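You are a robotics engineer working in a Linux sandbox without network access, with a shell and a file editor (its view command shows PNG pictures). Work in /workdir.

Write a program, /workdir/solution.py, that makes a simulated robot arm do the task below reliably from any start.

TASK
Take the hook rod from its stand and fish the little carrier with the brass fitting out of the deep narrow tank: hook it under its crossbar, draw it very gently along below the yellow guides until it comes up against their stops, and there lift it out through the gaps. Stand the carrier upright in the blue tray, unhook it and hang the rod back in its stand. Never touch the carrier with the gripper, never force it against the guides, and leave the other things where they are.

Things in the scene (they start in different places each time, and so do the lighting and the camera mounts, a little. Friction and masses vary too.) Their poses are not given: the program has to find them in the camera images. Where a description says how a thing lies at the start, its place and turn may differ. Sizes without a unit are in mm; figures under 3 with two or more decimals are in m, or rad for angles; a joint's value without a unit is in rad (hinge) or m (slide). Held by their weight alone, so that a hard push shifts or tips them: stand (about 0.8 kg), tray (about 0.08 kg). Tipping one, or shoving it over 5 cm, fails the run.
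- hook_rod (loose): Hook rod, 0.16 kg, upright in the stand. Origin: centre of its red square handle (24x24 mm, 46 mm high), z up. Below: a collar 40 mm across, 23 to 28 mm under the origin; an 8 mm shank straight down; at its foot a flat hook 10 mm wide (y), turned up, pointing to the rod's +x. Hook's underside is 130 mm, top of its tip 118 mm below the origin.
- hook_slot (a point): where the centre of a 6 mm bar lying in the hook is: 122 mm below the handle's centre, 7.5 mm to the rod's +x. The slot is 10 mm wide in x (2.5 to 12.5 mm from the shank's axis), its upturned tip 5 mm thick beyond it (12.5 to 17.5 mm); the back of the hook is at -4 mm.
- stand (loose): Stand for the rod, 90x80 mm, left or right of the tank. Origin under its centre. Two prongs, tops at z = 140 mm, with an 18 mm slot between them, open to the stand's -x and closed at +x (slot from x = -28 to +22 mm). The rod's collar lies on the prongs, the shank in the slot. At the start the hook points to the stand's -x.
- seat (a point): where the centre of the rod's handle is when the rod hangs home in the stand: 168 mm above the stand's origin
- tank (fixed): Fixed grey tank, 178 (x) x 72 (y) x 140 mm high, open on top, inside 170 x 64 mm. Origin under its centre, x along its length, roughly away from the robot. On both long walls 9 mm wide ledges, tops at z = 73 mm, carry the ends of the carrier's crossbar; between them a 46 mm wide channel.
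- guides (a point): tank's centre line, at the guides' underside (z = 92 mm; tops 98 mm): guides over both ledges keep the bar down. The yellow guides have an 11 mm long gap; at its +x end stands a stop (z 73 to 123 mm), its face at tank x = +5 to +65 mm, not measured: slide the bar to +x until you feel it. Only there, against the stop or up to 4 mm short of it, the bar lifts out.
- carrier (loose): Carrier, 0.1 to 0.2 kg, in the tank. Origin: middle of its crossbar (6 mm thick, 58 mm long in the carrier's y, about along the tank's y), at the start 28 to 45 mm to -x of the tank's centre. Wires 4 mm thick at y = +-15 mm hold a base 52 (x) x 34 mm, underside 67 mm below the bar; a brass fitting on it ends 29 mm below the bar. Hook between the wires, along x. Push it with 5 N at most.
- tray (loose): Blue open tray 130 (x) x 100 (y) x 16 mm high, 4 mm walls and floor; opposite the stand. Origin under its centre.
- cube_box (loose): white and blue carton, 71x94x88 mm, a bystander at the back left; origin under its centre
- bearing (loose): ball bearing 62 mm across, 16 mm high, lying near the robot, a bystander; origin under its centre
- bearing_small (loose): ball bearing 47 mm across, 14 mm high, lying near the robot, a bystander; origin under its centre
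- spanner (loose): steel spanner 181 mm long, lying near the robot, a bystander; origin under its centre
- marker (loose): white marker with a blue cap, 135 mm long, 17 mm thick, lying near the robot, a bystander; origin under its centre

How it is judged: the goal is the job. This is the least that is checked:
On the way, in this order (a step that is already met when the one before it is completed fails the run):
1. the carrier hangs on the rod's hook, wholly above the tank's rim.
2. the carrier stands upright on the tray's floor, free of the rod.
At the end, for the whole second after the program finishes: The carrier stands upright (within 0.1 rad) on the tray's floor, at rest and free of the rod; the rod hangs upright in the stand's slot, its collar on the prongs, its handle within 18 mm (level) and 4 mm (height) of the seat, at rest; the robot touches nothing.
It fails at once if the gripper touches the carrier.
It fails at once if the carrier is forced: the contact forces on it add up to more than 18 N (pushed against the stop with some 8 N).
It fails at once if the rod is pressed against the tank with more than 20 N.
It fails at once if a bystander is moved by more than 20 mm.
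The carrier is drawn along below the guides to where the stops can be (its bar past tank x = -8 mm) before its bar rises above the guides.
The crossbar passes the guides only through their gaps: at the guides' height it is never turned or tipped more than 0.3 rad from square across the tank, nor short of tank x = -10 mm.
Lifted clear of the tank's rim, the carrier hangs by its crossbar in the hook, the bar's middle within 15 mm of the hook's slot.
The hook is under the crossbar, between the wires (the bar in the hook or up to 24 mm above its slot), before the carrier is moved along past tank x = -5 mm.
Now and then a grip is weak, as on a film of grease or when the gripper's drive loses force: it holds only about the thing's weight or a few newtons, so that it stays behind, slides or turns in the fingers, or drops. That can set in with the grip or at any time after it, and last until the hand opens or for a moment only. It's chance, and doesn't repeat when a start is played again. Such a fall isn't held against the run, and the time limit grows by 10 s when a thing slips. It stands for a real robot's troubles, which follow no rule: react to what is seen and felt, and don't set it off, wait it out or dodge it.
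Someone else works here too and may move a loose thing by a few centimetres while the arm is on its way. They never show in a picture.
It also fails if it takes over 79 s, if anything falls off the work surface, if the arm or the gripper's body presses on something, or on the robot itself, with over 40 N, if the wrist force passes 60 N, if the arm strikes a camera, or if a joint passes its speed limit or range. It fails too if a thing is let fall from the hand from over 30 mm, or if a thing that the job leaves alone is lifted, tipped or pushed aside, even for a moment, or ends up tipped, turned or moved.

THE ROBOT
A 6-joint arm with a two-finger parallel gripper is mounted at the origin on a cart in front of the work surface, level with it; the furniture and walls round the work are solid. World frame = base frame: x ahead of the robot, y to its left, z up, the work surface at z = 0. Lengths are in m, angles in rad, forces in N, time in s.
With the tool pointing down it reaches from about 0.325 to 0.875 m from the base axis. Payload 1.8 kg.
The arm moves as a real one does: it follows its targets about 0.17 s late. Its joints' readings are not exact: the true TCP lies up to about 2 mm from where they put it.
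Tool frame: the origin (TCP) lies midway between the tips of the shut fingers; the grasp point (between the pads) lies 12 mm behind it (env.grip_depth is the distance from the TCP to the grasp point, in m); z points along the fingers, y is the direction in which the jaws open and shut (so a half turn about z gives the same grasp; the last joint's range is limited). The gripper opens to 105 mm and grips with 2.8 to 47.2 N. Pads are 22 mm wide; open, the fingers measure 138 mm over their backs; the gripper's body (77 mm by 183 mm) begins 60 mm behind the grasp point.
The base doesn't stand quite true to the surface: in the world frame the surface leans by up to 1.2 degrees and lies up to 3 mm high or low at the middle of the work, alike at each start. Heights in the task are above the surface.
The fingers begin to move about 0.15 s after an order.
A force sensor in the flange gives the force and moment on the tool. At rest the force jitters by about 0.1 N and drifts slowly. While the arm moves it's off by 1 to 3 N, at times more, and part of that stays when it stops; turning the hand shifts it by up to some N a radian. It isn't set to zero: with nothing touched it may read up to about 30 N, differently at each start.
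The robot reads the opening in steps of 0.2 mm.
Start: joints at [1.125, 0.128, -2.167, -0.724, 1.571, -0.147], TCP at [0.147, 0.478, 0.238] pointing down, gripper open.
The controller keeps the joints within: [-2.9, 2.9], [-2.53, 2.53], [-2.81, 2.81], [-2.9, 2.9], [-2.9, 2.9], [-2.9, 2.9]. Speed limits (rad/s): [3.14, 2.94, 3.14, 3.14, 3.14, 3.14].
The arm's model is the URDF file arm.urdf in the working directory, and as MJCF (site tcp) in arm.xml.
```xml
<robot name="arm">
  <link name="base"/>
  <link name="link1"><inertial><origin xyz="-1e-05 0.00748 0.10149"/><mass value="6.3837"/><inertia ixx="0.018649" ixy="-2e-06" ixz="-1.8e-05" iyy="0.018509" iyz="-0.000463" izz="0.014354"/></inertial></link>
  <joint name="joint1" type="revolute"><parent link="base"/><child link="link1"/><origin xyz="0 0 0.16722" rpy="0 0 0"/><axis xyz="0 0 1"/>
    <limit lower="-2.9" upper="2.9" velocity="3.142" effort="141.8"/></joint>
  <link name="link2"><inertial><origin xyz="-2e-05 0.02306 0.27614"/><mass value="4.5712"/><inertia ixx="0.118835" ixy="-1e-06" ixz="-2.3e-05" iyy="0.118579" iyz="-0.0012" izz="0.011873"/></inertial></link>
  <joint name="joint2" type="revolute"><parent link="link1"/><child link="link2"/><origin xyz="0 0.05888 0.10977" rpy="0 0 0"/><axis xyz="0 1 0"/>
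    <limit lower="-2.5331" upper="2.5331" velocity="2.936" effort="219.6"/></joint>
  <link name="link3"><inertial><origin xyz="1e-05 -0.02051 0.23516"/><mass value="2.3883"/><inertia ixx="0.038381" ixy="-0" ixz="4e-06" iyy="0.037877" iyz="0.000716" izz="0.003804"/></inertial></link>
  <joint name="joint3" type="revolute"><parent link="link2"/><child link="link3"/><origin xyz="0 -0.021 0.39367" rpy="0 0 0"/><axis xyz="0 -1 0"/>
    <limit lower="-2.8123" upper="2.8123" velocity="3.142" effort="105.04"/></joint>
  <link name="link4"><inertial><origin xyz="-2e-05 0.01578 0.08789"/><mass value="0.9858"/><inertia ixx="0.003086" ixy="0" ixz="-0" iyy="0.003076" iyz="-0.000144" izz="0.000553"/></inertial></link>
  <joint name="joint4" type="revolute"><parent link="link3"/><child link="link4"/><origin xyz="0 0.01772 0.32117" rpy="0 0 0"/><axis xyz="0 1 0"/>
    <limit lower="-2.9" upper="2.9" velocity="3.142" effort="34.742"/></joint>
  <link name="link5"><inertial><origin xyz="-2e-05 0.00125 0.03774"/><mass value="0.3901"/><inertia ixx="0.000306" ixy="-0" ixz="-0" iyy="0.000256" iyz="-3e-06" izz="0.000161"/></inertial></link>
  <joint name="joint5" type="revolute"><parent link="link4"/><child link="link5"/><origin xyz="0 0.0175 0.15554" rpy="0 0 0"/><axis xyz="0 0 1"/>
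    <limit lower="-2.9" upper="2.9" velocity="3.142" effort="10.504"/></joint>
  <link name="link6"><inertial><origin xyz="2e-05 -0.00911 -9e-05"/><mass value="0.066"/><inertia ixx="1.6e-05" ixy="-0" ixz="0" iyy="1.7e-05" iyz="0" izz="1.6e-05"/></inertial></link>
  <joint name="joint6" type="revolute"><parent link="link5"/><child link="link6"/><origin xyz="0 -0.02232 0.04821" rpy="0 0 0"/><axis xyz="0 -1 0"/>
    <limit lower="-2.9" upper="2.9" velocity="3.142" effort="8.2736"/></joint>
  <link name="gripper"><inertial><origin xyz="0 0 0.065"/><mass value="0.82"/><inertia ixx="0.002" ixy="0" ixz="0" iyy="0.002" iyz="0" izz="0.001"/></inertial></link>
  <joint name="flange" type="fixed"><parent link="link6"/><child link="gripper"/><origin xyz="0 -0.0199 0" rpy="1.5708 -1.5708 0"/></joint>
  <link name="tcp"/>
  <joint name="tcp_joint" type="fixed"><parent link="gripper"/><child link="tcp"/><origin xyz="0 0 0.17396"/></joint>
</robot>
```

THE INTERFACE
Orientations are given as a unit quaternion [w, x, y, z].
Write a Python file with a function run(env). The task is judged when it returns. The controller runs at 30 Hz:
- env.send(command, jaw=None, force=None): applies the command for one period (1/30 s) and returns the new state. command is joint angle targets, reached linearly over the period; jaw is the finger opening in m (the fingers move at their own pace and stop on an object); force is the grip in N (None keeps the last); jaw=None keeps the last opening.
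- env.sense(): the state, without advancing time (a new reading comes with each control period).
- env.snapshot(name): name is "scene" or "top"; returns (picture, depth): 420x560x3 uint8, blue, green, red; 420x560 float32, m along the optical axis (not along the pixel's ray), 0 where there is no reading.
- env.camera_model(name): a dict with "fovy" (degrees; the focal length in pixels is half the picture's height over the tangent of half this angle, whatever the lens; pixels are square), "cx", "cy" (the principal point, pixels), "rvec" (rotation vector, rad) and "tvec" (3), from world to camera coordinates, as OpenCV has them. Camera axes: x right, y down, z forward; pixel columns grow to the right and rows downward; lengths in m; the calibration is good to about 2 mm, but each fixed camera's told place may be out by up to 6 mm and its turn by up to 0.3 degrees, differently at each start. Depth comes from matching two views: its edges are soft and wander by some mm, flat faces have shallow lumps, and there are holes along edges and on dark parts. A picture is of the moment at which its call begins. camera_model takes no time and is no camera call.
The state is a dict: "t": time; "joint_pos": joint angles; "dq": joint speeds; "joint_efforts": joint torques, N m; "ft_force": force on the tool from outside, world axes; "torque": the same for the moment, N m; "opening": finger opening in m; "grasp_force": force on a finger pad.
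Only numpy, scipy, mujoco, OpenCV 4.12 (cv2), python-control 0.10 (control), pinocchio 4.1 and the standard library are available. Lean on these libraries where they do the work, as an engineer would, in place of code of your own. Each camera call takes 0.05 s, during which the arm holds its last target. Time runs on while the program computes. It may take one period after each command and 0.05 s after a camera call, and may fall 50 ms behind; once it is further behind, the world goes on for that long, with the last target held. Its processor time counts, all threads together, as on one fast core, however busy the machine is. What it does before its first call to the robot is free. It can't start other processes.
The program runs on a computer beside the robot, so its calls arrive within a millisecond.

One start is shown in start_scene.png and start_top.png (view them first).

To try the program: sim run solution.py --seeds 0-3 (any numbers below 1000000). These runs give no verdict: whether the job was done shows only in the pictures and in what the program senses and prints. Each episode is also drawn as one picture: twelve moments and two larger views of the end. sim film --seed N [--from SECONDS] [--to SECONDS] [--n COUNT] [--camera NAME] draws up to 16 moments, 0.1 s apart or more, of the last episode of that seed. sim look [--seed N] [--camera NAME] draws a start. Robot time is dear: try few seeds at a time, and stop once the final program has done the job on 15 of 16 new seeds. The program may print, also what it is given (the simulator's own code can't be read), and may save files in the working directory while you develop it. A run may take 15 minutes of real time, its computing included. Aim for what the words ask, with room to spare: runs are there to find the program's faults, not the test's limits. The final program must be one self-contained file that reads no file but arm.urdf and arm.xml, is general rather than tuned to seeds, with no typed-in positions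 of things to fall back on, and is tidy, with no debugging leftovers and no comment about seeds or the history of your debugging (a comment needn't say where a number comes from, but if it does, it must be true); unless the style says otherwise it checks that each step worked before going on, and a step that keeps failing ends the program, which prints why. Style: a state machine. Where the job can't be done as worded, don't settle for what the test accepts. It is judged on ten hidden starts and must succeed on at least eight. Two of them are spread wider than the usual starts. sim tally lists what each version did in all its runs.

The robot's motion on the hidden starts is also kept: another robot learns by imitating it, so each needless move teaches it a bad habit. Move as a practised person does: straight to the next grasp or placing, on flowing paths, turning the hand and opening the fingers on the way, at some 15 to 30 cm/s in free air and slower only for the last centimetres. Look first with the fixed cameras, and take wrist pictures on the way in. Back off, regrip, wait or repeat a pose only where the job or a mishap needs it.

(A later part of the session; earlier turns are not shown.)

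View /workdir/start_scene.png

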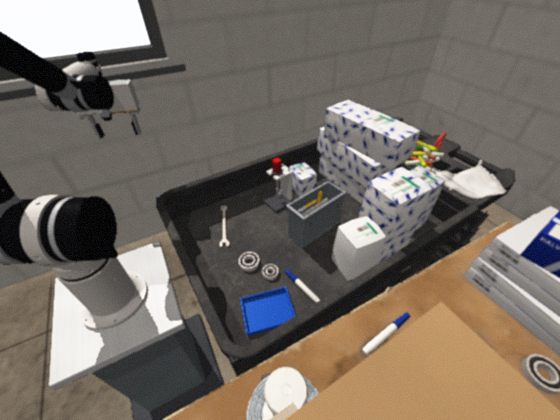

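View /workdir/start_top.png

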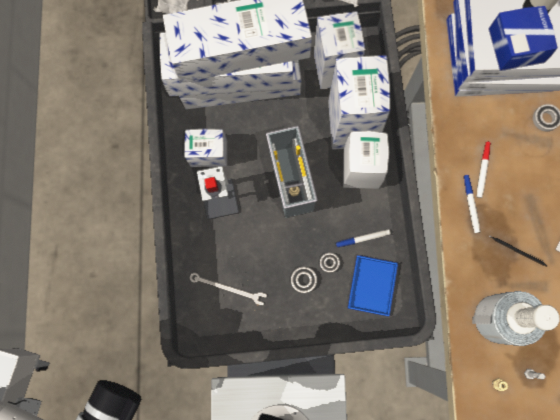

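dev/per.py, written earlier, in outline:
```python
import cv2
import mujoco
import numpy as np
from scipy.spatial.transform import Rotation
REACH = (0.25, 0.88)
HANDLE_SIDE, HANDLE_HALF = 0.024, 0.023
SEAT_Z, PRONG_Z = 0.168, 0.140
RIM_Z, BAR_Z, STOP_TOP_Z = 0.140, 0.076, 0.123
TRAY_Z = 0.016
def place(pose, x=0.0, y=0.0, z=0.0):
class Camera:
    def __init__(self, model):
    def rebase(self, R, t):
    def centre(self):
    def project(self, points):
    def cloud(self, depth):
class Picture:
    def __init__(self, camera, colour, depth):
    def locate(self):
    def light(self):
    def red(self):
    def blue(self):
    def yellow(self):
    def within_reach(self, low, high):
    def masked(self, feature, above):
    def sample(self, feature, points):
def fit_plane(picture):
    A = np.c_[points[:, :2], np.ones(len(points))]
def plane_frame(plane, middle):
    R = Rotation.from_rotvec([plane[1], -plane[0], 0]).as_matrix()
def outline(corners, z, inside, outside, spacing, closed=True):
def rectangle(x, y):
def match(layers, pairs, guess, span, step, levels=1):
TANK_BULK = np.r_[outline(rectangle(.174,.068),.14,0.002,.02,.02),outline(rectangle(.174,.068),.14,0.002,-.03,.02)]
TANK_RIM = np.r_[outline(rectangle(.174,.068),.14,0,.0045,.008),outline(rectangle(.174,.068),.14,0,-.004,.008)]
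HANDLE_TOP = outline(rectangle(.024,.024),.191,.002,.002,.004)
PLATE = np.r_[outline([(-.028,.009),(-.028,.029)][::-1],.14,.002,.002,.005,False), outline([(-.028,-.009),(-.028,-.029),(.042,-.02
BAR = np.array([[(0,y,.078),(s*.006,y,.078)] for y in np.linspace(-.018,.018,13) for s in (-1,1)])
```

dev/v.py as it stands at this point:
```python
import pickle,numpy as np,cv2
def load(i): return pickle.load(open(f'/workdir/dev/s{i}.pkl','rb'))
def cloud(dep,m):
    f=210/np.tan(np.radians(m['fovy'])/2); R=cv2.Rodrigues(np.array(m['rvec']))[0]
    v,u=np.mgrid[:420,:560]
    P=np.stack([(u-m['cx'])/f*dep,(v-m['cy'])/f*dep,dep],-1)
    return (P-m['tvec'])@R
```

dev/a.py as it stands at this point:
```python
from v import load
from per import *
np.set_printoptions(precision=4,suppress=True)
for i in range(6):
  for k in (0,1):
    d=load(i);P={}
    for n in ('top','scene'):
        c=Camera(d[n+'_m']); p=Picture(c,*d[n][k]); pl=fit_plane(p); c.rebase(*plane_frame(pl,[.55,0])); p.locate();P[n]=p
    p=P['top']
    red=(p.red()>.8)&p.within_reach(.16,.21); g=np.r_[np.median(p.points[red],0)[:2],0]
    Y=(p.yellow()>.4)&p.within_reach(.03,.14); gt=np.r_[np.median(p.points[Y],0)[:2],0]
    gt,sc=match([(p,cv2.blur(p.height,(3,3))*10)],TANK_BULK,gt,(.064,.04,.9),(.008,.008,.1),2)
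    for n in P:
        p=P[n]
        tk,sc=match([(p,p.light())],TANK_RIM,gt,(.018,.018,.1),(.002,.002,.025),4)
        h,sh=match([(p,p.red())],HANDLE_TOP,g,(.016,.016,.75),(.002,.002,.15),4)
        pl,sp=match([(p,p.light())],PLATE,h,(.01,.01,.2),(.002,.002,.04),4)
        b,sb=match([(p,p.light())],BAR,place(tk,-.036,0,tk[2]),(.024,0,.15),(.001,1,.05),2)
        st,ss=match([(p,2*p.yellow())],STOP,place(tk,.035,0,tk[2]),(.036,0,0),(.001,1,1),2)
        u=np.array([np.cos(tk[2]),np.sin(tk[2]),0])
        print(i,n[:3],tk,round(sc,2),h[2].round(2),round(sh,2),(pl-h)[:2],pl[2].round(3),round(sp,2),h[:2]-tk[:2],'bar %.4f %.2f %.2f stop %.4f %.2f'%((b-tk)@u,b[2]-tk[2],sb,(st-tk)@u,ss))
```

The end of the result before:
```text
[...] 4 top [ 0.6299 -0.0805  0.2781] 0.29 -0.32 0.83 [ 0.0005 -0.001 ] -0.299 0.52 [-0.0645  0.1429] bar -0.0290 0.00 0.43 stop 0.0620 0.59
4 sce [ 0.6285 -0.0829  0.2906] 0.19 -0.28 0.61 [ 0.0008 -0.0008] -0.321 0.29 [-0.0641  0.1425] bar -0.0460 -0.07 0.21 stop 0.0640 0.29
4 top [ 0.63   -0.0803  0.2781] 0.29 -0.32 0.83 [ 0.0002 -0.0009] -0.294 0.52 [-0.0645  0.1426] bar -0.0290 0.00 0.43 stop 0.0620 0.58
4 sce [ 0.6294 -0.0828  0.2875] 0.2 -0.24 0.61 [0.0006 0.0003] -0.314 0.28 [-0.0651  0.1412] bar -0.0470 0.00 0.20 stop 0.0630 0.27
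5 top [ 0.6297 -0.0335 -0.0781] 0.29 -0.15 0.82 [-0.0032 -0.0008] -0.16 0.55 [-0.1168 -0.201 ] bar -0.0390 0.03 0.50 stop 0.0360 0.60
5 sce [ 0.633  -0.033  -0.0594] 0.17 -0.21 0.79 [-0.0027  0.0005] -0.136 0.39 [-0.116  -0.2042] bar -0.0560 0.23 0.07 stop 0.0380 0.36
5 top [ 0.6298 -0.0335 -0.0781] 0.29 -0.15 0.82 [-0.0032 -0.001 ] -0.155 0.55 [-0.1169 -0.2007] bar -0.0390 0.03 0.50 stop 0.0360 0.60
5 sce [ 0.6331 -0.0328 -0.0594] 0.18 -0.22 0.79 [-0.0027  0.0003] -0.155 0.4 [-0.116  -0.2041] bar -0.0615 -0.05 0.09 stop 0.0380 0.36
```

```bash
cd /workdir/dev; cat > ctl.py <<'E'

from collections import namedtuple
Waypoint = namedtuple("Waypoint", "pose speed blend", defaults=(0.0,))
DT=1/30
TURN_ARM=0.2
ACCEL=0.7

def plan(start, waypoints):
    scale = np.array([1, 1, 1, TURN_ARM])
    corners = [np.array(start) * scale] + [np.array(w.pose) * scale for w in waypoints]
    points, limits = [corners[0]], [0.0]
    def add(curve, length, speeds):
        n = max(2, int(length / 0.001))
        s = np.arange(1, n + 1) / n
        points.extend(curve(s[:, None]))
        limits.extend(np.interp(s, [0, 1], speeds))
    for i, w in enumerate(waypoints):
        a, b = points[-1], corners[i + 1]
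        length = np.linalg.norm(b - a)
        if i + 1 == len(waypoints):
            add(lambda s: a + s * (b - a), length, [w.speed] * 2)
            break
        onward = corners[i + 2] - b
        room = np.linalg.norm(onward) + 1e-9
        r_in, r_out = min(w.blend, length), min(w.blend, room * (0.6 if waypoints[i+1].blend else 1))
        enter, leave = b + (a - b) * r_in / (length + 1e-9), b + onward * r_out / room
        if length - r_in > 1e-6:
            add(lambda s: a + s * (enter - a), length - r_in, [w.speed] * 2)
        if w.blend:
            add(lambda s: (1 - s) ** 2 * enter + 2 * s * (1 - s) * b + s ** 2 * leave, r_in + r_out, [w.speed, waypoints[i + 1].speed])
    points, speed = np.array(points), np.array(limits)
    steps = np.diff(points, axis=0)
    ds = np.linalg.norm(steps, axis=1) + 1e-9
    bend = np.linalg.norm(np.diff(steps / ds[:, None], axis=0), axis=1) / ds[1:]
    speed[1:-1] = np.minimum(speed[1:-1], np.sqrt(ACCEL / (bend + 1e-6)))
    speed[-1] = 0
    reach = 2 * ACCEL * np.r_[0, np.cumsum(ds)]
    squared = np.minimum.accumulate(speed ** 2 - reach) + reach
    squared = np.minimum.accumulate((squared + reach)[::-1])[::-1] - reach
    speed = np.sqrt(np.maximum(squared, 0))
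    times = np.r_[0, np.cumsum(2 * ds / (speed[1:] + speed[:-1] + 1e-9))]
    return times, points / scale

class Arm:
    def __init__(self, env):
        self.env = env
        self.model = mujoco.MjModel.from_xml_path("arm.xml")
        self.data = mujoco.MjData(self.model)
        self.state = env.sense()
        self.q = np.array(self.state["joint_pos"])
        self.jaw = self.grip = None

    def set_surface(self, R, t):
        self.R, self.t = R, t
        self.target = self.measured()
        self.velocity=np.zeros(4)

    def forward(self, q):
        self.data.qpos[:] = q
        mujoco.mj_kinematics(self.model, self.data)
        return self.data.site_xpos[0].copy(), self.data.site_xmat[0].reshape(3, 3).copy()

    def measured(self):
        p, R = self.forward(self.state["joint_pos"])
        jaws = self.R.T @ R[:, 1]
        return np.r_[self.R.T @ (p - self.t), np.arctan2(jaws[1], jaws[0])]

    @property
    def force(self):
        return self.R.T @ self.state["ft_force"]

    def inverse(self, pose):
        c, s = np.cos(pose[3]), np.sin(pose[3])
        goal_R = self.R @ np.array([[-s, c, 0], [c, s, 0], [0, 0, -1]])
        goal_p = self.R @ pose[:3] + self.t
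        q, J = self.q.copy(), np.zeros((6, 6))
        for _ in range(3):
            p, R = self.forward(q)
            mujoco.mj_comPos(self.model, self.data)
            mujoco.mj_jacSite(self.model, self.data, J[:3], J[3:], 0)
            error = np.r_[goal_p - p, Rotation.from_matrix(goal_R @ R.T).as_rotvec()]
            q += np.linalg.solve(J.T @ J + 1e-5 * np.eye(6), J.T @ error)
        return q

    def step(self, pose=None):
        if pose is not None:
            self.target = pose
            self.q = self.inverse(pose)
        self.state = self.env.send(self.q, jaw=self.jaw, force=self.grip)

    def wait(self, seconds):
        for _ in range(round(seconds / DT)):
            self.step()

    def follow(self, waypoints, until=None):
        times, poses = plan(self.target, waypoints)
        clock = 0
        while clock < times[-1]:
            clock += DT
            self.step(np.array([np.interp(clock, times, c) for c in poses.T]))
            if until and until():
                return False
        return True

def run(env):
    W=Waypoint
    arm=Arm(env)
    cams={n:Camera(env.camera_model(n)) for n in ('top','scene')}
    P={n:Picture(cams[n],*env.snapshot(n)) for n in cams}
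    planes={n:fit_plane(P[n]) for n in P}
    mid=np.array([.55,0])
    for n in P:
        cams[n].rebase(*plane_frame(planes[n],mid)); P[n].locate()
    plane=(planes['top']+planes['scene'])/2
    h=.2*planes['top']@np.r_[mid,1]+.55*planes['scene']@np.r_[mid,1]
    plane[2]=h-plane[:2]@mid
    arm.set_surface(*plane_frame(plane,mid))
    p=P['top']
    red=(p.red()>.8)&p.within_reach(.16,.21); g=np.r_[np.median(p.points[red],0)[:2],0]
    Y=(p.yellow()>.4)&p.within_reach(.03,.14); gt=np.r_[np.median(p.points[Y],0)[:2],0]
    gt,sc=match([(p,cv2.blur(p.height,(3,3))*10)],TANK_BULK,gt,(.064,.04,.9),(.008,.008,.1),2)
    tk={n:match([(P[n],P[n].light())],TANK_RIM,gt,(.018,.018,.1),(.002,.002,.025),4)[0] for n in P}
    tank=np.r_[(tk['top']+tk['scene'])[:2]/2,tk['top'][2]]
    for n in P:
        cams[n].rebase(np.eye(3),np.r_[(tk[n]-tank)[:2],0]); P[n].locate()
    h,sh=match([(p,p.red())],HANDLE_TOP,g,(.016,.016,.75),(.002,.002,.15),4)
    pl,sp=match([(p,p.light())],PLATE,h,(.01,.01,.2),(.002,.002,.04),4)
    b,sb=match([(p,p.light())],BAR,place(tank,-.036,0,tank[2]),(.024,0,.15),(.001,1,.05),2)
    st,ss=match([(p,2*p.yellow())],STOP,place(tank,.035,0,tank[2]),(.036,0,0),(.001,1,1),2)
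    u=np.array([np.cos(tank[2]),np.sin(tank[2]),0]); bar=(b-tank)@u; stop=(st-tank)@u
    B=(p.blue()>.9)&p.within_reach(-.01,.025); tray=np.r_[np.median(p.points[B],0)[:2],tank[2]]
    seat=np.r_[h[:2],pl[2]]
    print(tank,seat,bar,stop,tray)
    env.note('scene',dict(tank=tank,seat=seat,bar=bar,stop=stop,tray=tray,R=arm.R,t=arm.t,cams={n:(c.R,c.t) for n,c in cams.items()}))
    G=.014
    def at(pose,x,z): return np.r_[place(pose,x,0,z-G),pose[2]]
    def snap(l):
        env.note(l); env.snapshot('scene'); env.snapshot('top')
    arm.jaw=.06; arm.grip=40
    env.note('go')
    arm.follow([W(at(seat,0,.26),.28,.04),W(at(seat,0,.22),.2)]); snap('hover')
    arm.follow([W(at(seat,0,.168),.1)]); arm.wait(.3); snap('open')
    arm.jaw=0; arm.wait(.8); snap('closed')
    arm.follow([W(at(seat,0,.176),.08,.005),W(at(seat,-.045,.25),.2,.015),W(at(seat,-.045,.32),.25,.03),W(at(tank,bar+.034,.32),.25,.04),W(at(tank,bar+.034,.28),.2)]); arm.wait(.2);snap('above')
    arm.follow([W(at(tank,bar+.034,.184),.12,.01),W(at(tank,bar+.0065,.184),.04)]); arm.wait(.3); snap('under')
    arm.follow([W(at(tank,bar+.0065,.2045),.03)]); arm.wait(.3); snap('lifted')
    arm.follow([W(at(tank,stop-.004,.2045),.04)]); arm.wait(.3); env.note('creep')
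    f0=arm.force
    arm.follow([W(at(tank,stop+.02,.2045),.004)],lambda:(f0-arm.force)@u>2.5); env.note('felt')
    x=(arm.measured()[:2]-tank[:2])@u[:2]; print('felt',x-stop)
    arm.wait(.3); env.note('back')
    x-=.0025
    arm.follow([W(at(tank,x,.2045),.02)]); arm.wait(.3); snap('backed'); f0=arm.force
    ok=arm.follow([W(at(tank,x,.23),.025),W(at(tank,x,.36),.12)],lambda:np.linalg.norm(f0-arm.force)>6); arm.wait(.3); snap('out')
    if not ok: return
    arm.follow([W(at(tray,.008,.36),.22,.05),W(at(tray,.008,.26),.2)]); snap('overtray')
    arm.follow([W(at(tray,.008,.205),.15),W(at(tray,.008,.179),.04,.003),W(at(tray,.036,.179),.06,.005),W(at(tray,.036,.32),.25,.03),W(at(seat,-.045,.32),.25,.03),W(at(seat,-.045,.27),.2)]); snap('front')
    arm.follow([W(at(seat,-.045,.25),.15,.015),W(at(seat,0,.178),.1,.005),W(at(seat,0,.168),.03)]); arm.wait(.3); snap('hung')
    arm.jaw=.06; arm.wait(.5)
    arm.follow([W(at(seat,0,.24),.2)]); arm.wait(.3); snap('end')
E
cat > wrap.py <<'E'

class _Log:
    def __init__(s,env): s.env=env; s.grip_depth=env.grip_depth; s.states=[]; s.snaps=[]; s.notes=[]
    def sense(s): return s.env.sense()
    def camera_model(s,n): return s.env.camera_model(n)
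    def send(s,q,jaw=None,force=None):
        r=s.env.send(q,jaw=jaw,force=force); s.states.append(dict(r,cmd=np.array(q))); return r
    def snapshot(s,n):
        st=s.env.sense(); r=s.env.snapshot(n); s.snaps.append((n,st,r,s.notes[-1][1] if s.notes else '')); return r
    def note(s,l,x=None): s.notes.append((s.env.sense()['t'],l,x))
_run=run
def run(env):
    import pickle
    L=_Log(env)
    try: _run(L)
    finally:
        m={n:env.camera_model(n) for n in ('top','scene')}
        k=int(abs(m['top']['tvec'][0])*1e6); print('log',k)
        pickle.dump(dict(states=L.states,snaps=L.snaps,notes=L.notes,m=m),open(f'/workdir/dev/log_{k}.pkl','wb'))
E
cat per.py ctl.py wrap.py > ../try.py; cd ..; sim run try.py --seeds 0-1
```

```text
seed 0: ran (33.82 s, 0.08 s of it while the program computed)
  peaks (forces smoothed over 0.04 s; joint_speed as a share of its limit): {'wrist_N': 2.71, 'joint_speed': 0.31}
  printed:
    [ 0.62261342 -0.09360722  0.2125    ] [ 0.59068939  0.0527897  -0.3425    ] -0.043000000000000024 0.03800000000000002 [ 0.4198226 -0.173554   0.2125   ]
    felt 0.01973482858232782
    log 20246
seed 1: ran (33.88 s, 0.15 s of it while the program computed)
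  peaks (forces smoothed over 0.04 s; joint_speed as a share of its limit): {'wrist_N': 2.84, 'joint_speed': 0.32}
  printed:
    [ 0.62029308  0.06068334 -0.2125    ] [ 0.51906865 -0.1047576   0.315     ] -0.03999999999999995 0.03049999999999995 [ 0.43449816  0.12293161 -0.2125    ]
    felt 0.019851698024002613
    log 26847
seed 0 drawn, picture: /workdir/pics/film_8_0.png
seed 1 drawn, picture: /workdir/pics/film_8_1.png
2 run
```

View /workdir/pics/film_8_0.png

```bash
cd /workdir/dev; cat > pl.py <<'E'
import sys,pickle,numpy as np,mujoco
import matplotlib; matplotlib.use('Agg'); import matplotlib.pyplot as plt
m=mujoco.MjModel.from_xml_path('../arm.xml');D=mujoco.MjData(m)
def fk(q):
    D.qpos[:]=q;mujoco.mj_kinematics(m,D);return D.site_xpos[0].copy()
if __name__=='__main__':
  ks=[a for a in sys.argv[1:] if ':' not in a]; rg=[a for a in sys.argv[1:] if ':' in a]
  fig,ax=plt.subplots(5,len(ks),figsize=(20,14),sharex='col',squeeze=False)
  for c,k in enumerate(ks):
    L=pickle.load(open(f'log_{k}.pkl','rb'));S=L['states']
    if rg: a,b=map(float,rg[0].split(':')); S=[s for s in S if a<=s['t']<=b]
    g=lambda n:np.array([s[n] for s in S]);t=g('t')
    p=np.array([fk(q) for q in g('joint_pos')]);pc=np.array([fk(q) for q in g('cmd')])
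    ax[0,c].plot(t,p-p[0]);ax[0,c].plot(t,pc-p[0],':')
    ax[1,c].plot(t,g('ft_force')-g('ft_force')[0]);ax[2,c].plot(t,g('torque')-g('torque')[0])
    ax[3,c].plot(t,g('opening')*1e3);ax[3,c].plot(t,g('grasp_force'))
    ax[4,c].plot(t[1:],np.linalg.norm(np.diff(p,axis=0),axis=1)/np.diff(t))
    for tt,l,_ in L['notes']:
        if t[0]<=tt<=t[-1]:
            for a in ax[:,c]: a.axvline(tt,c='k',lw=.4)
            ax[3,c].text(tt,45,l,rotation=90)
    for a in ax[:,c]:a.grid(axis='y')
  plt.tight_layout();plt.savefig('t.png',dpi=90)
E
python pl.py 20246 26847
```

View /workdir/dev/t.png

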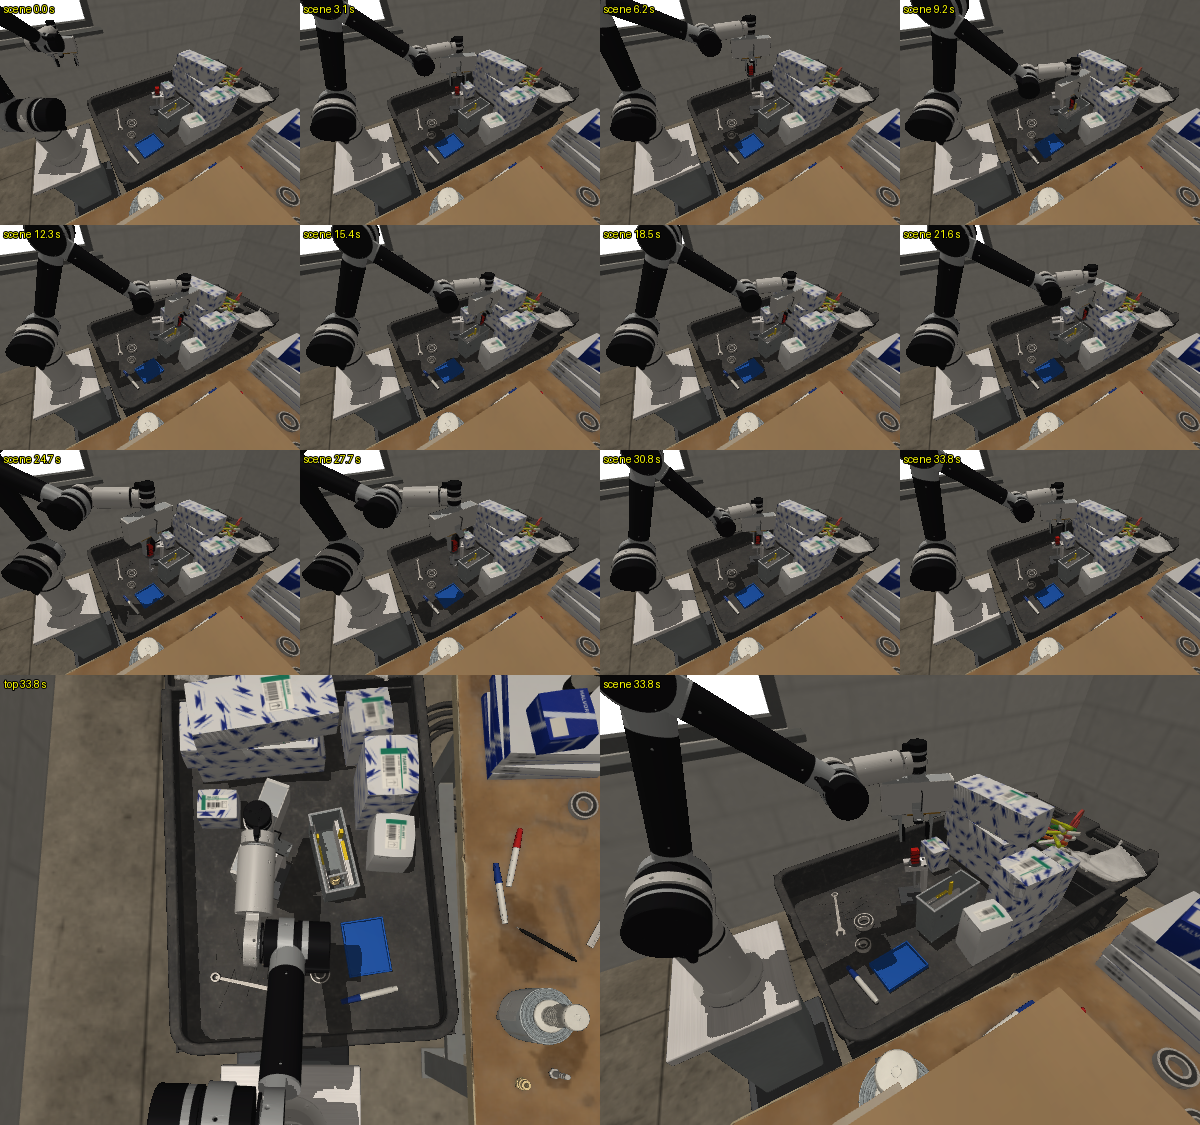

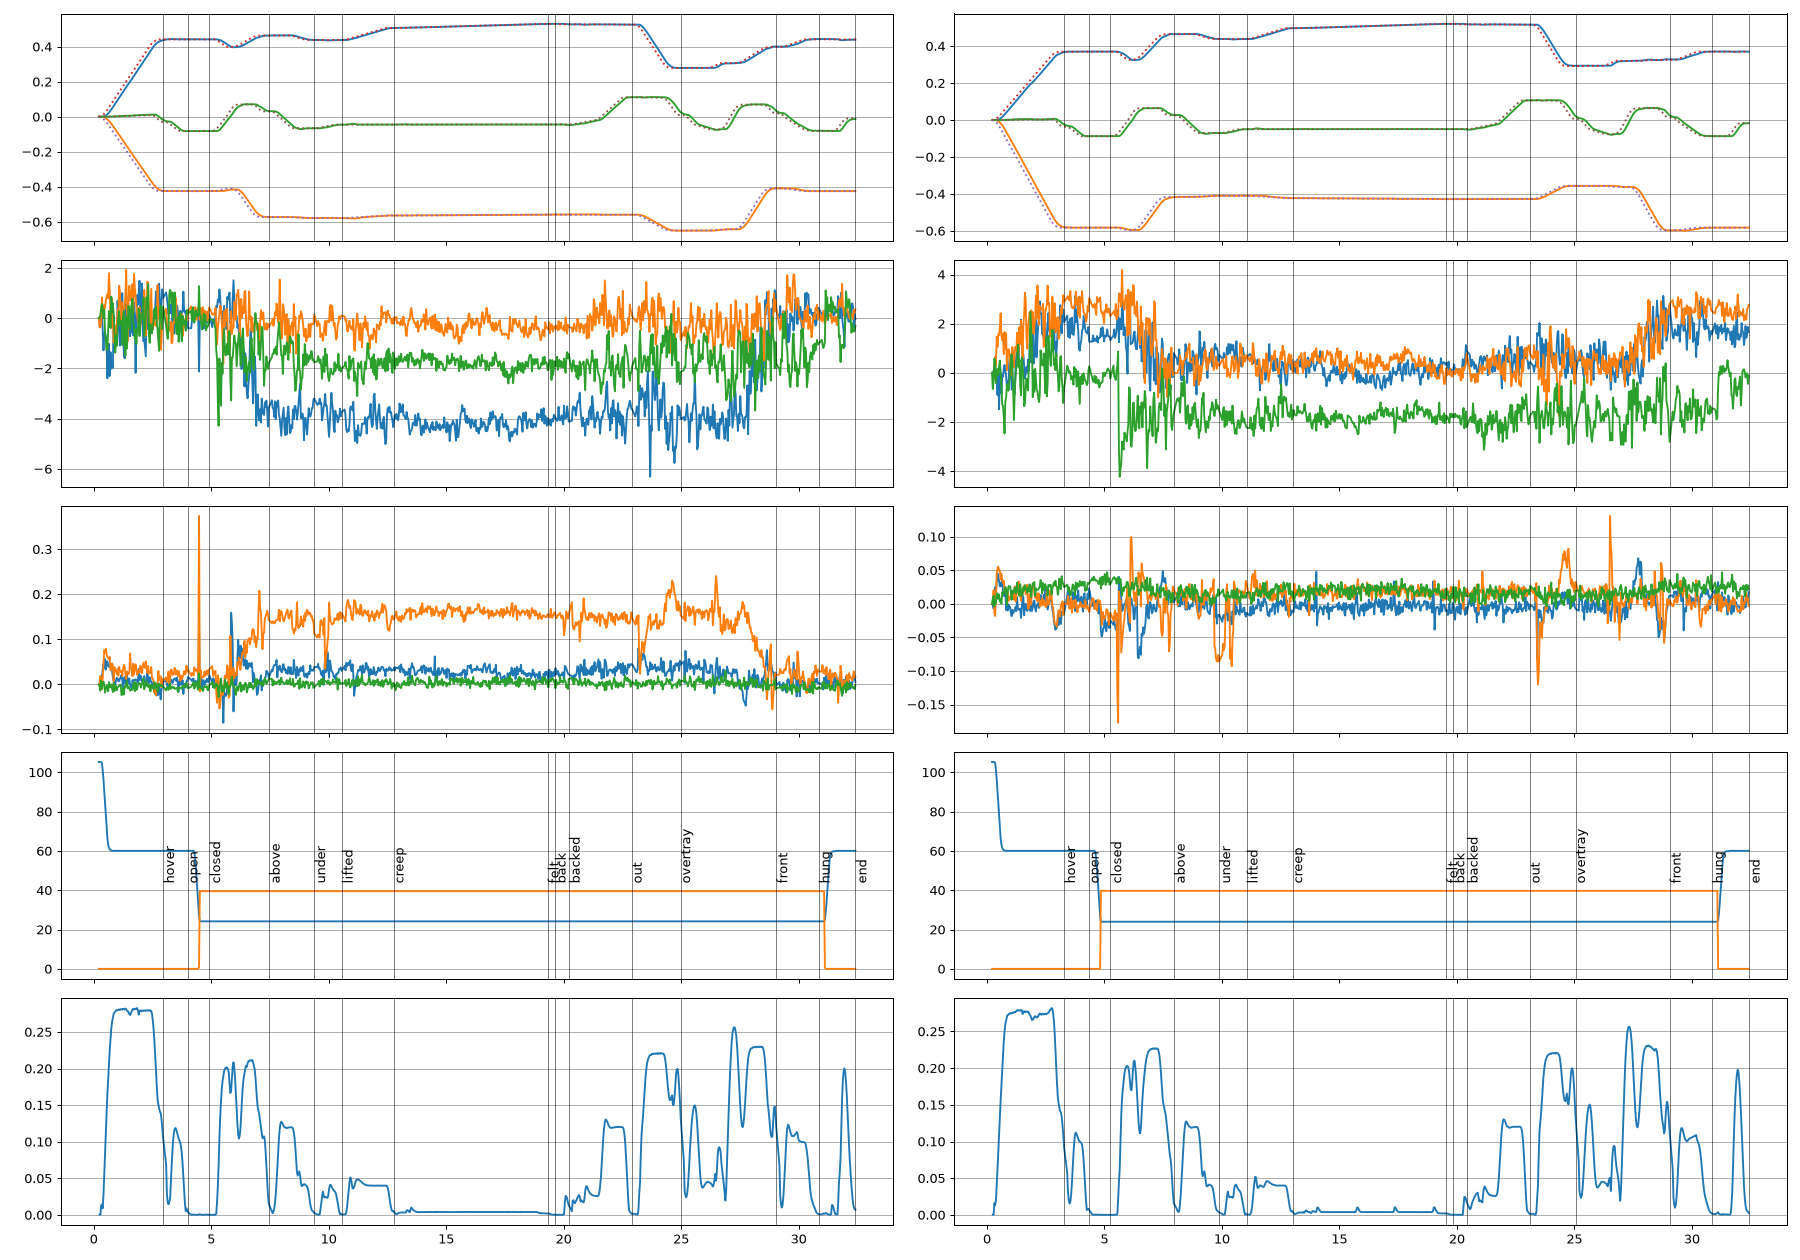

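```bash
cd /workdir/dev; cat > zs.py <<'E'
import sys,pickle,cv2,numpy as np
from pl import fk
from per import Camera
rows=[]
for k in sys.argv[1:]:
    L=pickle.load(open(f'log_{k}.pkl','rb'));c=Camera(L['m']['scene']);T=[]
    for n,st,(im,dep),l in L['snaps'][2:]:
        if n!='scene':continue
        u,v=c.project(fk(st['joint_pos'])[None])[0].astype(int)
        im=cv2.copyMakeBorder(im,100,100,100,100,0);u+=100;v+=100
        a=cv2.resize(im[v-30:v+60,u-30:u+30],None,fx=5,fy=5,interpolation=cv2.INTER_CUBIC)
        a=(255*(a/255.)**.65).astype(np.uint8)
        cv2.putText(a,'%s %.1f'%(l,st['t']),(3,18),0,.6,(0,255,0),2);T.append(a)
    while len(T)%6:T.append(T[0]*0)
    rows+=[np.hstack(T[i:i+6]) for i in range(0,len(T),6)]
cv2.imwrite('s.png',np.vstack(rows))
E
python zs.py 20246 26847
```

View /workdir/dev/s.png

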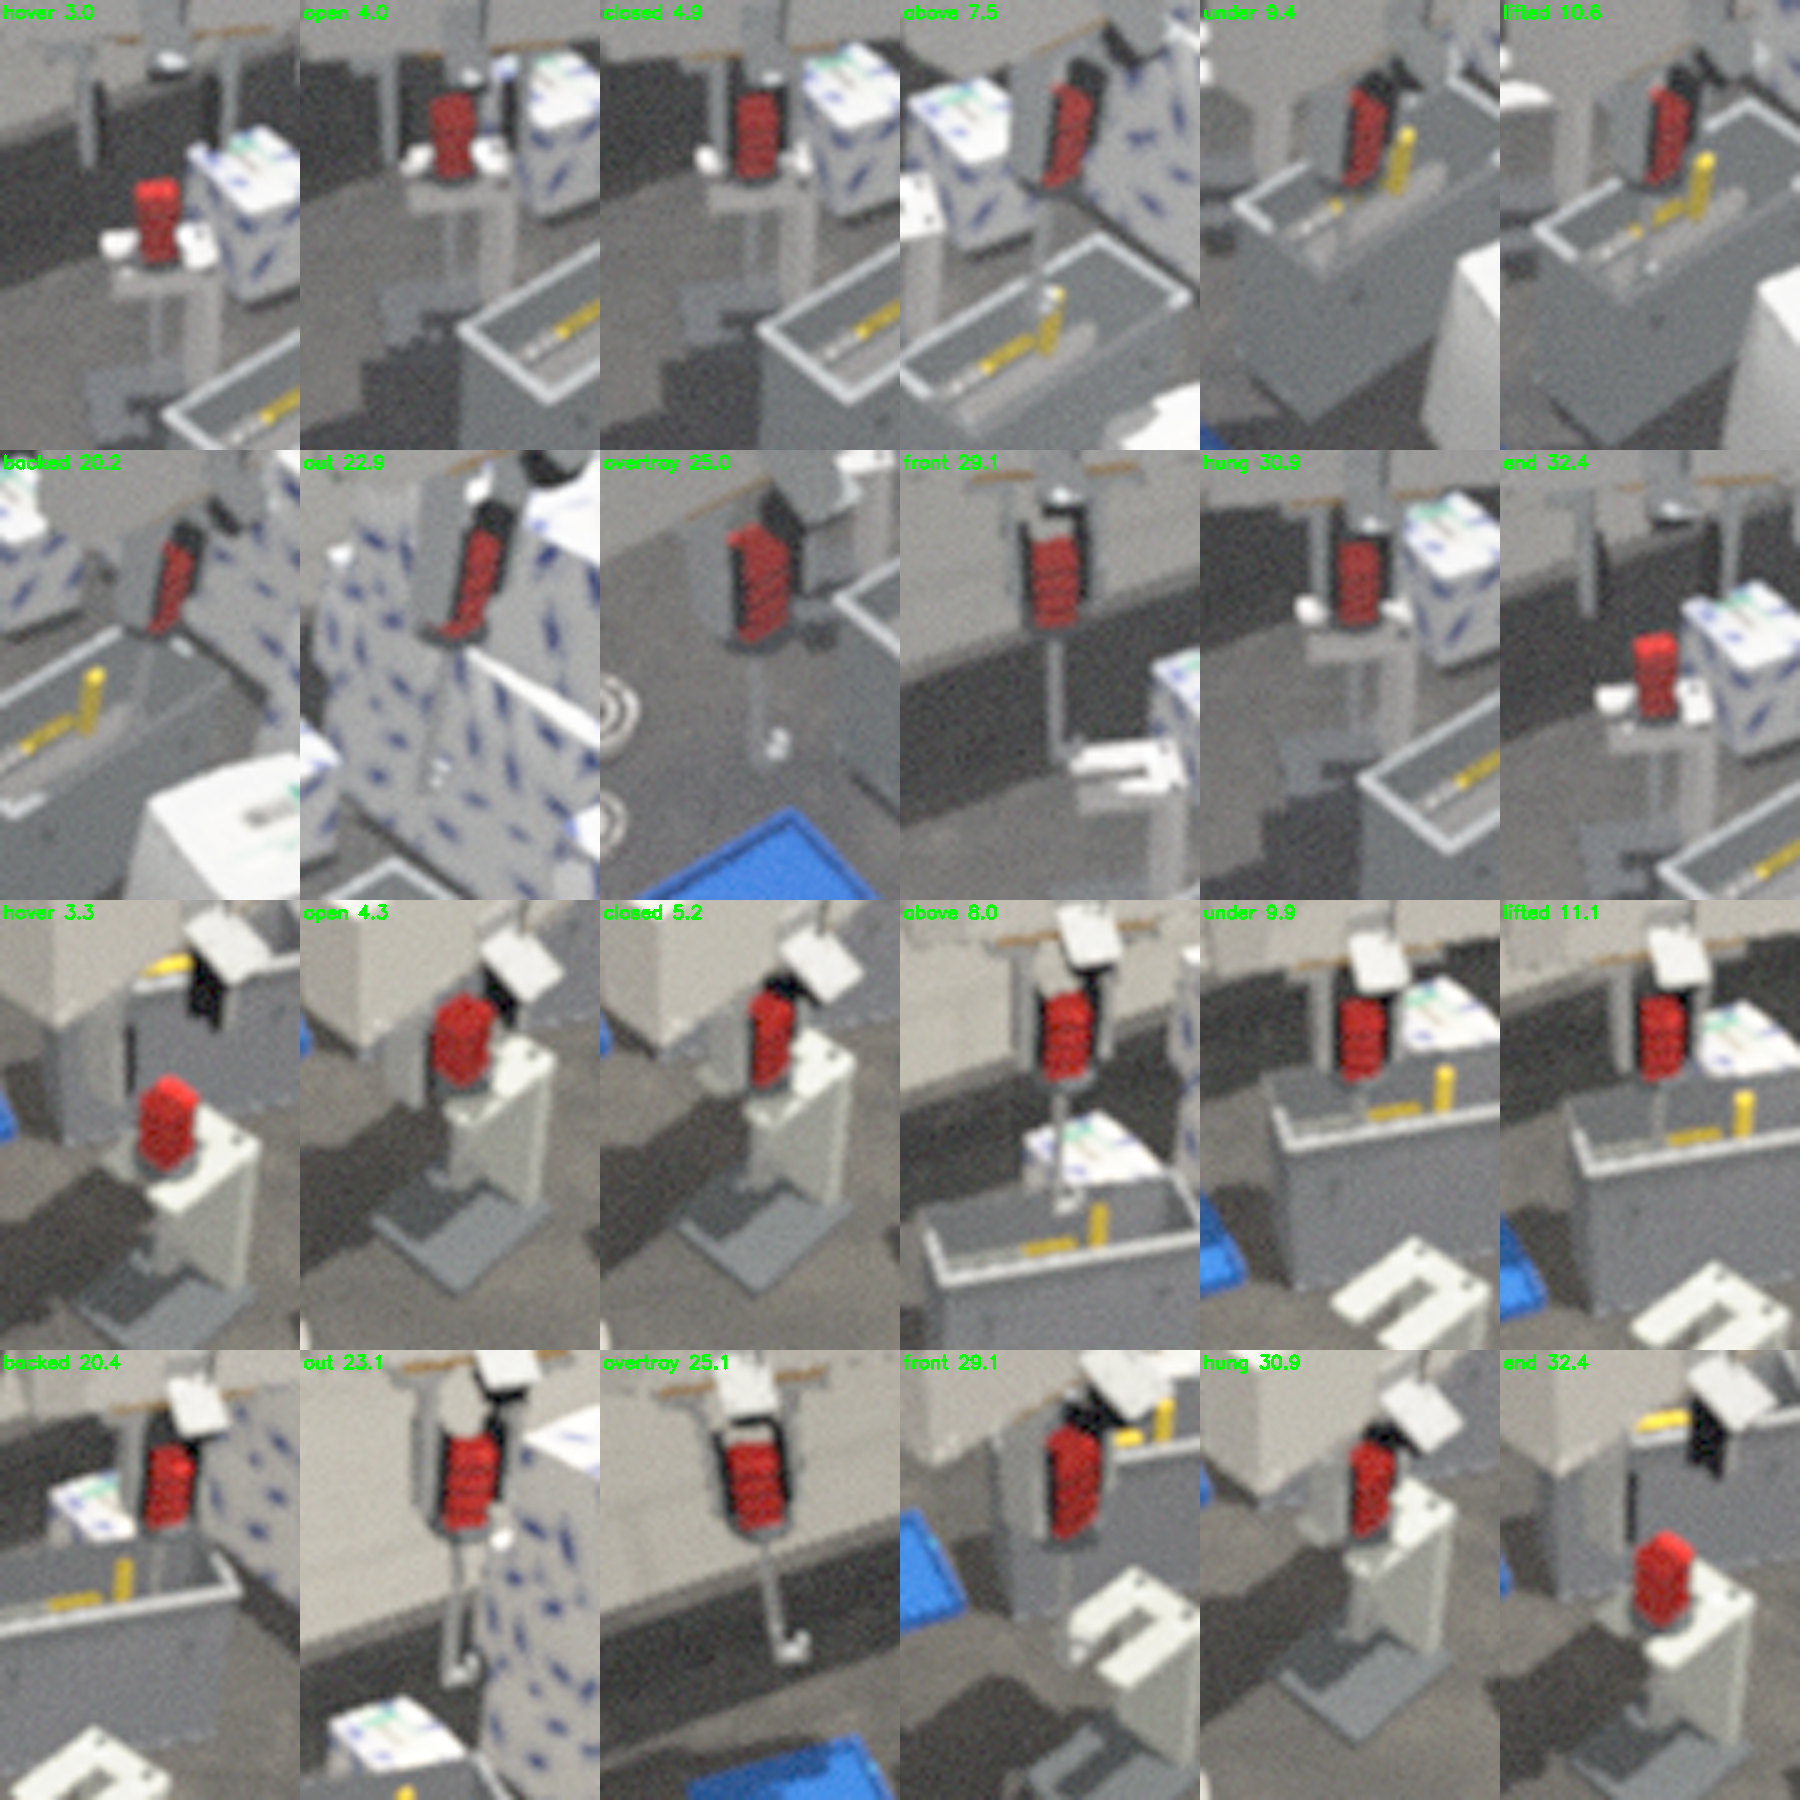

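```bash
cd /workdir/dev; cat > a.py <<'E'
import pickle
from v import load
from per import *
from pl import m,D,mujoco
np.set_printoptions(precision=1,suppress=True)
T=[]
def crop(p,rod,head,lab):
    u,v=p.camera.project(rod+[0,0,-.11])[0:2].astype(int) if False else p.camera.project((rod+[0,0,-.11])[None])[0].astype(int)
    col=cv2.merge([p.b,p.g,p.r]); col=(255*(col/255)**.6).astype(np.uint8)
    dz=((rod+[0,0,-.124])@p.camera.R.T+p.camera.t)[2]
    dd=cv2.applyColorMap(np.clip((p.depth-dz)*2000+100,0,255).astype(np.uint8),cv2.COLORMAP_TURBO)
    o=[]
    for im in (col,dd):
        a=cv2.resize(im[v-14:v+14,u-14:u+14],None,fx=6,fy=6,interpolation=cv2.INTER_NEAREST)
        for s in (-1,1):
            q=p.camera.project((rod+[s*.015*np.cos(head),s*.015*np.sin(head),-.122])[None])[0]
            cv2.circle(a,tuple(((q-[u-14,v-14]+.5)*6).astype(int).tolist()),2,(255,0,255),-1)
        o.append(a)
    a=np.vstack(o);cv2.putText(a,lab,(2,14),0,.5,(0,255,0),1);T.append(a)
for i in range(6):
    d=load(i); c=Camera(d['scene_m']); p=Picture(c,*d['scene'][0]); c.rebase(*plane_frame(fit_plane(p),[.55,0])); p.locate()
    red=(p.red()>.8)&p.within_reach(.16,.21); g=np.r_[np.median(p.points[red],0)[:2],0]
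    h,sh=match([(p,p.red())],HANDLE_TOP,g,(.016,.016,.75),(.002,.002,.15),4)
    crop(p,np.r_[h[:2],.168],h[2],str(i))
H=[[(.009,-.012,z),(.015,-.012,z)] for z in np.linspace(-.018,.012,8)]+[[(x,-.012,-.0195),(x,-.012,-.0265)] for x in np.linspace(-.002,.009,8)]
H=np.array(H)
for k in (20246,26847):
    L=pickle.load(open(f'log_{k}.pkl','rb'));S=L['notes'][0][2];c=Camera(L['m']['scene']);c.R,c.t=S['cams']['scene']
    for n,st,r,l in L['snaps'][2:]:
        if n!='scene':continue
        p=Picture(c,*r);D.qpos[:]=st['joint_pos'];mujoco.mj_kinematics(m,D)
        rod=S['R'].T@(D.site_xpos[0]-S['t'])+[0,0,.014];j=S['R'].T@D.site_xmat[0].reshape(3,3)[:,1];head=np.arctan2(j[1],j[0])
        ds,dz=(a.ravel()[:,None] for a in np.meshgrid(np.arange(-12,12.1,.5)/1e3,np.arange(-40,12,.5)/1e3))
        X,Y,Z=H.reshape(-1,3).T
        val=p.sample(p.red(),place([*rod[:2],head],X+ds,Y,Z+dz+rod[2]));sc=(val[:,::2]-val[:,1::2]).mean(1);b=sc.argmax()
        print(k,l,ds[b]*1e3,dz[b]*1e3,sc[b].round(2))
        if l in('above','out','overtray','front'): crop(p,rod+[ds[b,0]*np.cos(head),ds[b,0]*np.sin(head),dz[b,0]],head,l)
cv2.imwrite('s.png',np.vstack([np.hstack(T[:7]),np.hstack(T[7:])]))
E
python a.py
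```

View /workdir/dev/s.png

```text
20246 hover [2.5] [-13.] 0.6
20246 open [-1.] [2.] 0.52
20246 closed [1.5] [2.] 0.51
20246 above [-1.5] [1.5] 0.48
20246 under [-2.] [1.5] 0.39
20246 lifted [-1.5] [2.] 0.41
20246 backed [-2.5] [1.] 0.34
20246 out [-1.5] [1.] 0.51
20246 overtray [-1.] [3.5] 0.5
20246 front [2.] [1.5] 0.6
20246 hung [1.] [3.] 0.53
20246 end [-0.5] [-17.] 0.62
26847 hover [2.] [-26.5] 0.5
26847 open [-2.5] [1.5] 0.52
26847 closed [-2.5] [2.] 0.53
26847 above [-1.5] [3.] 0.94
26847 under [-1.5] [4.] 0.78
26847 lifted [-1.5] [3.5] 0.84
26847 backed [-1.5] [2.5] 0.79
26847 out [-2.] [2.5] 1.01
26847 overtray [-1.] [3.] 0.87
26847 front [-0.5] [1.] 0.65
26847 hung [-2.5] [2.] 0.54
26847 end [-2.5] [-27.5] 0.51
```

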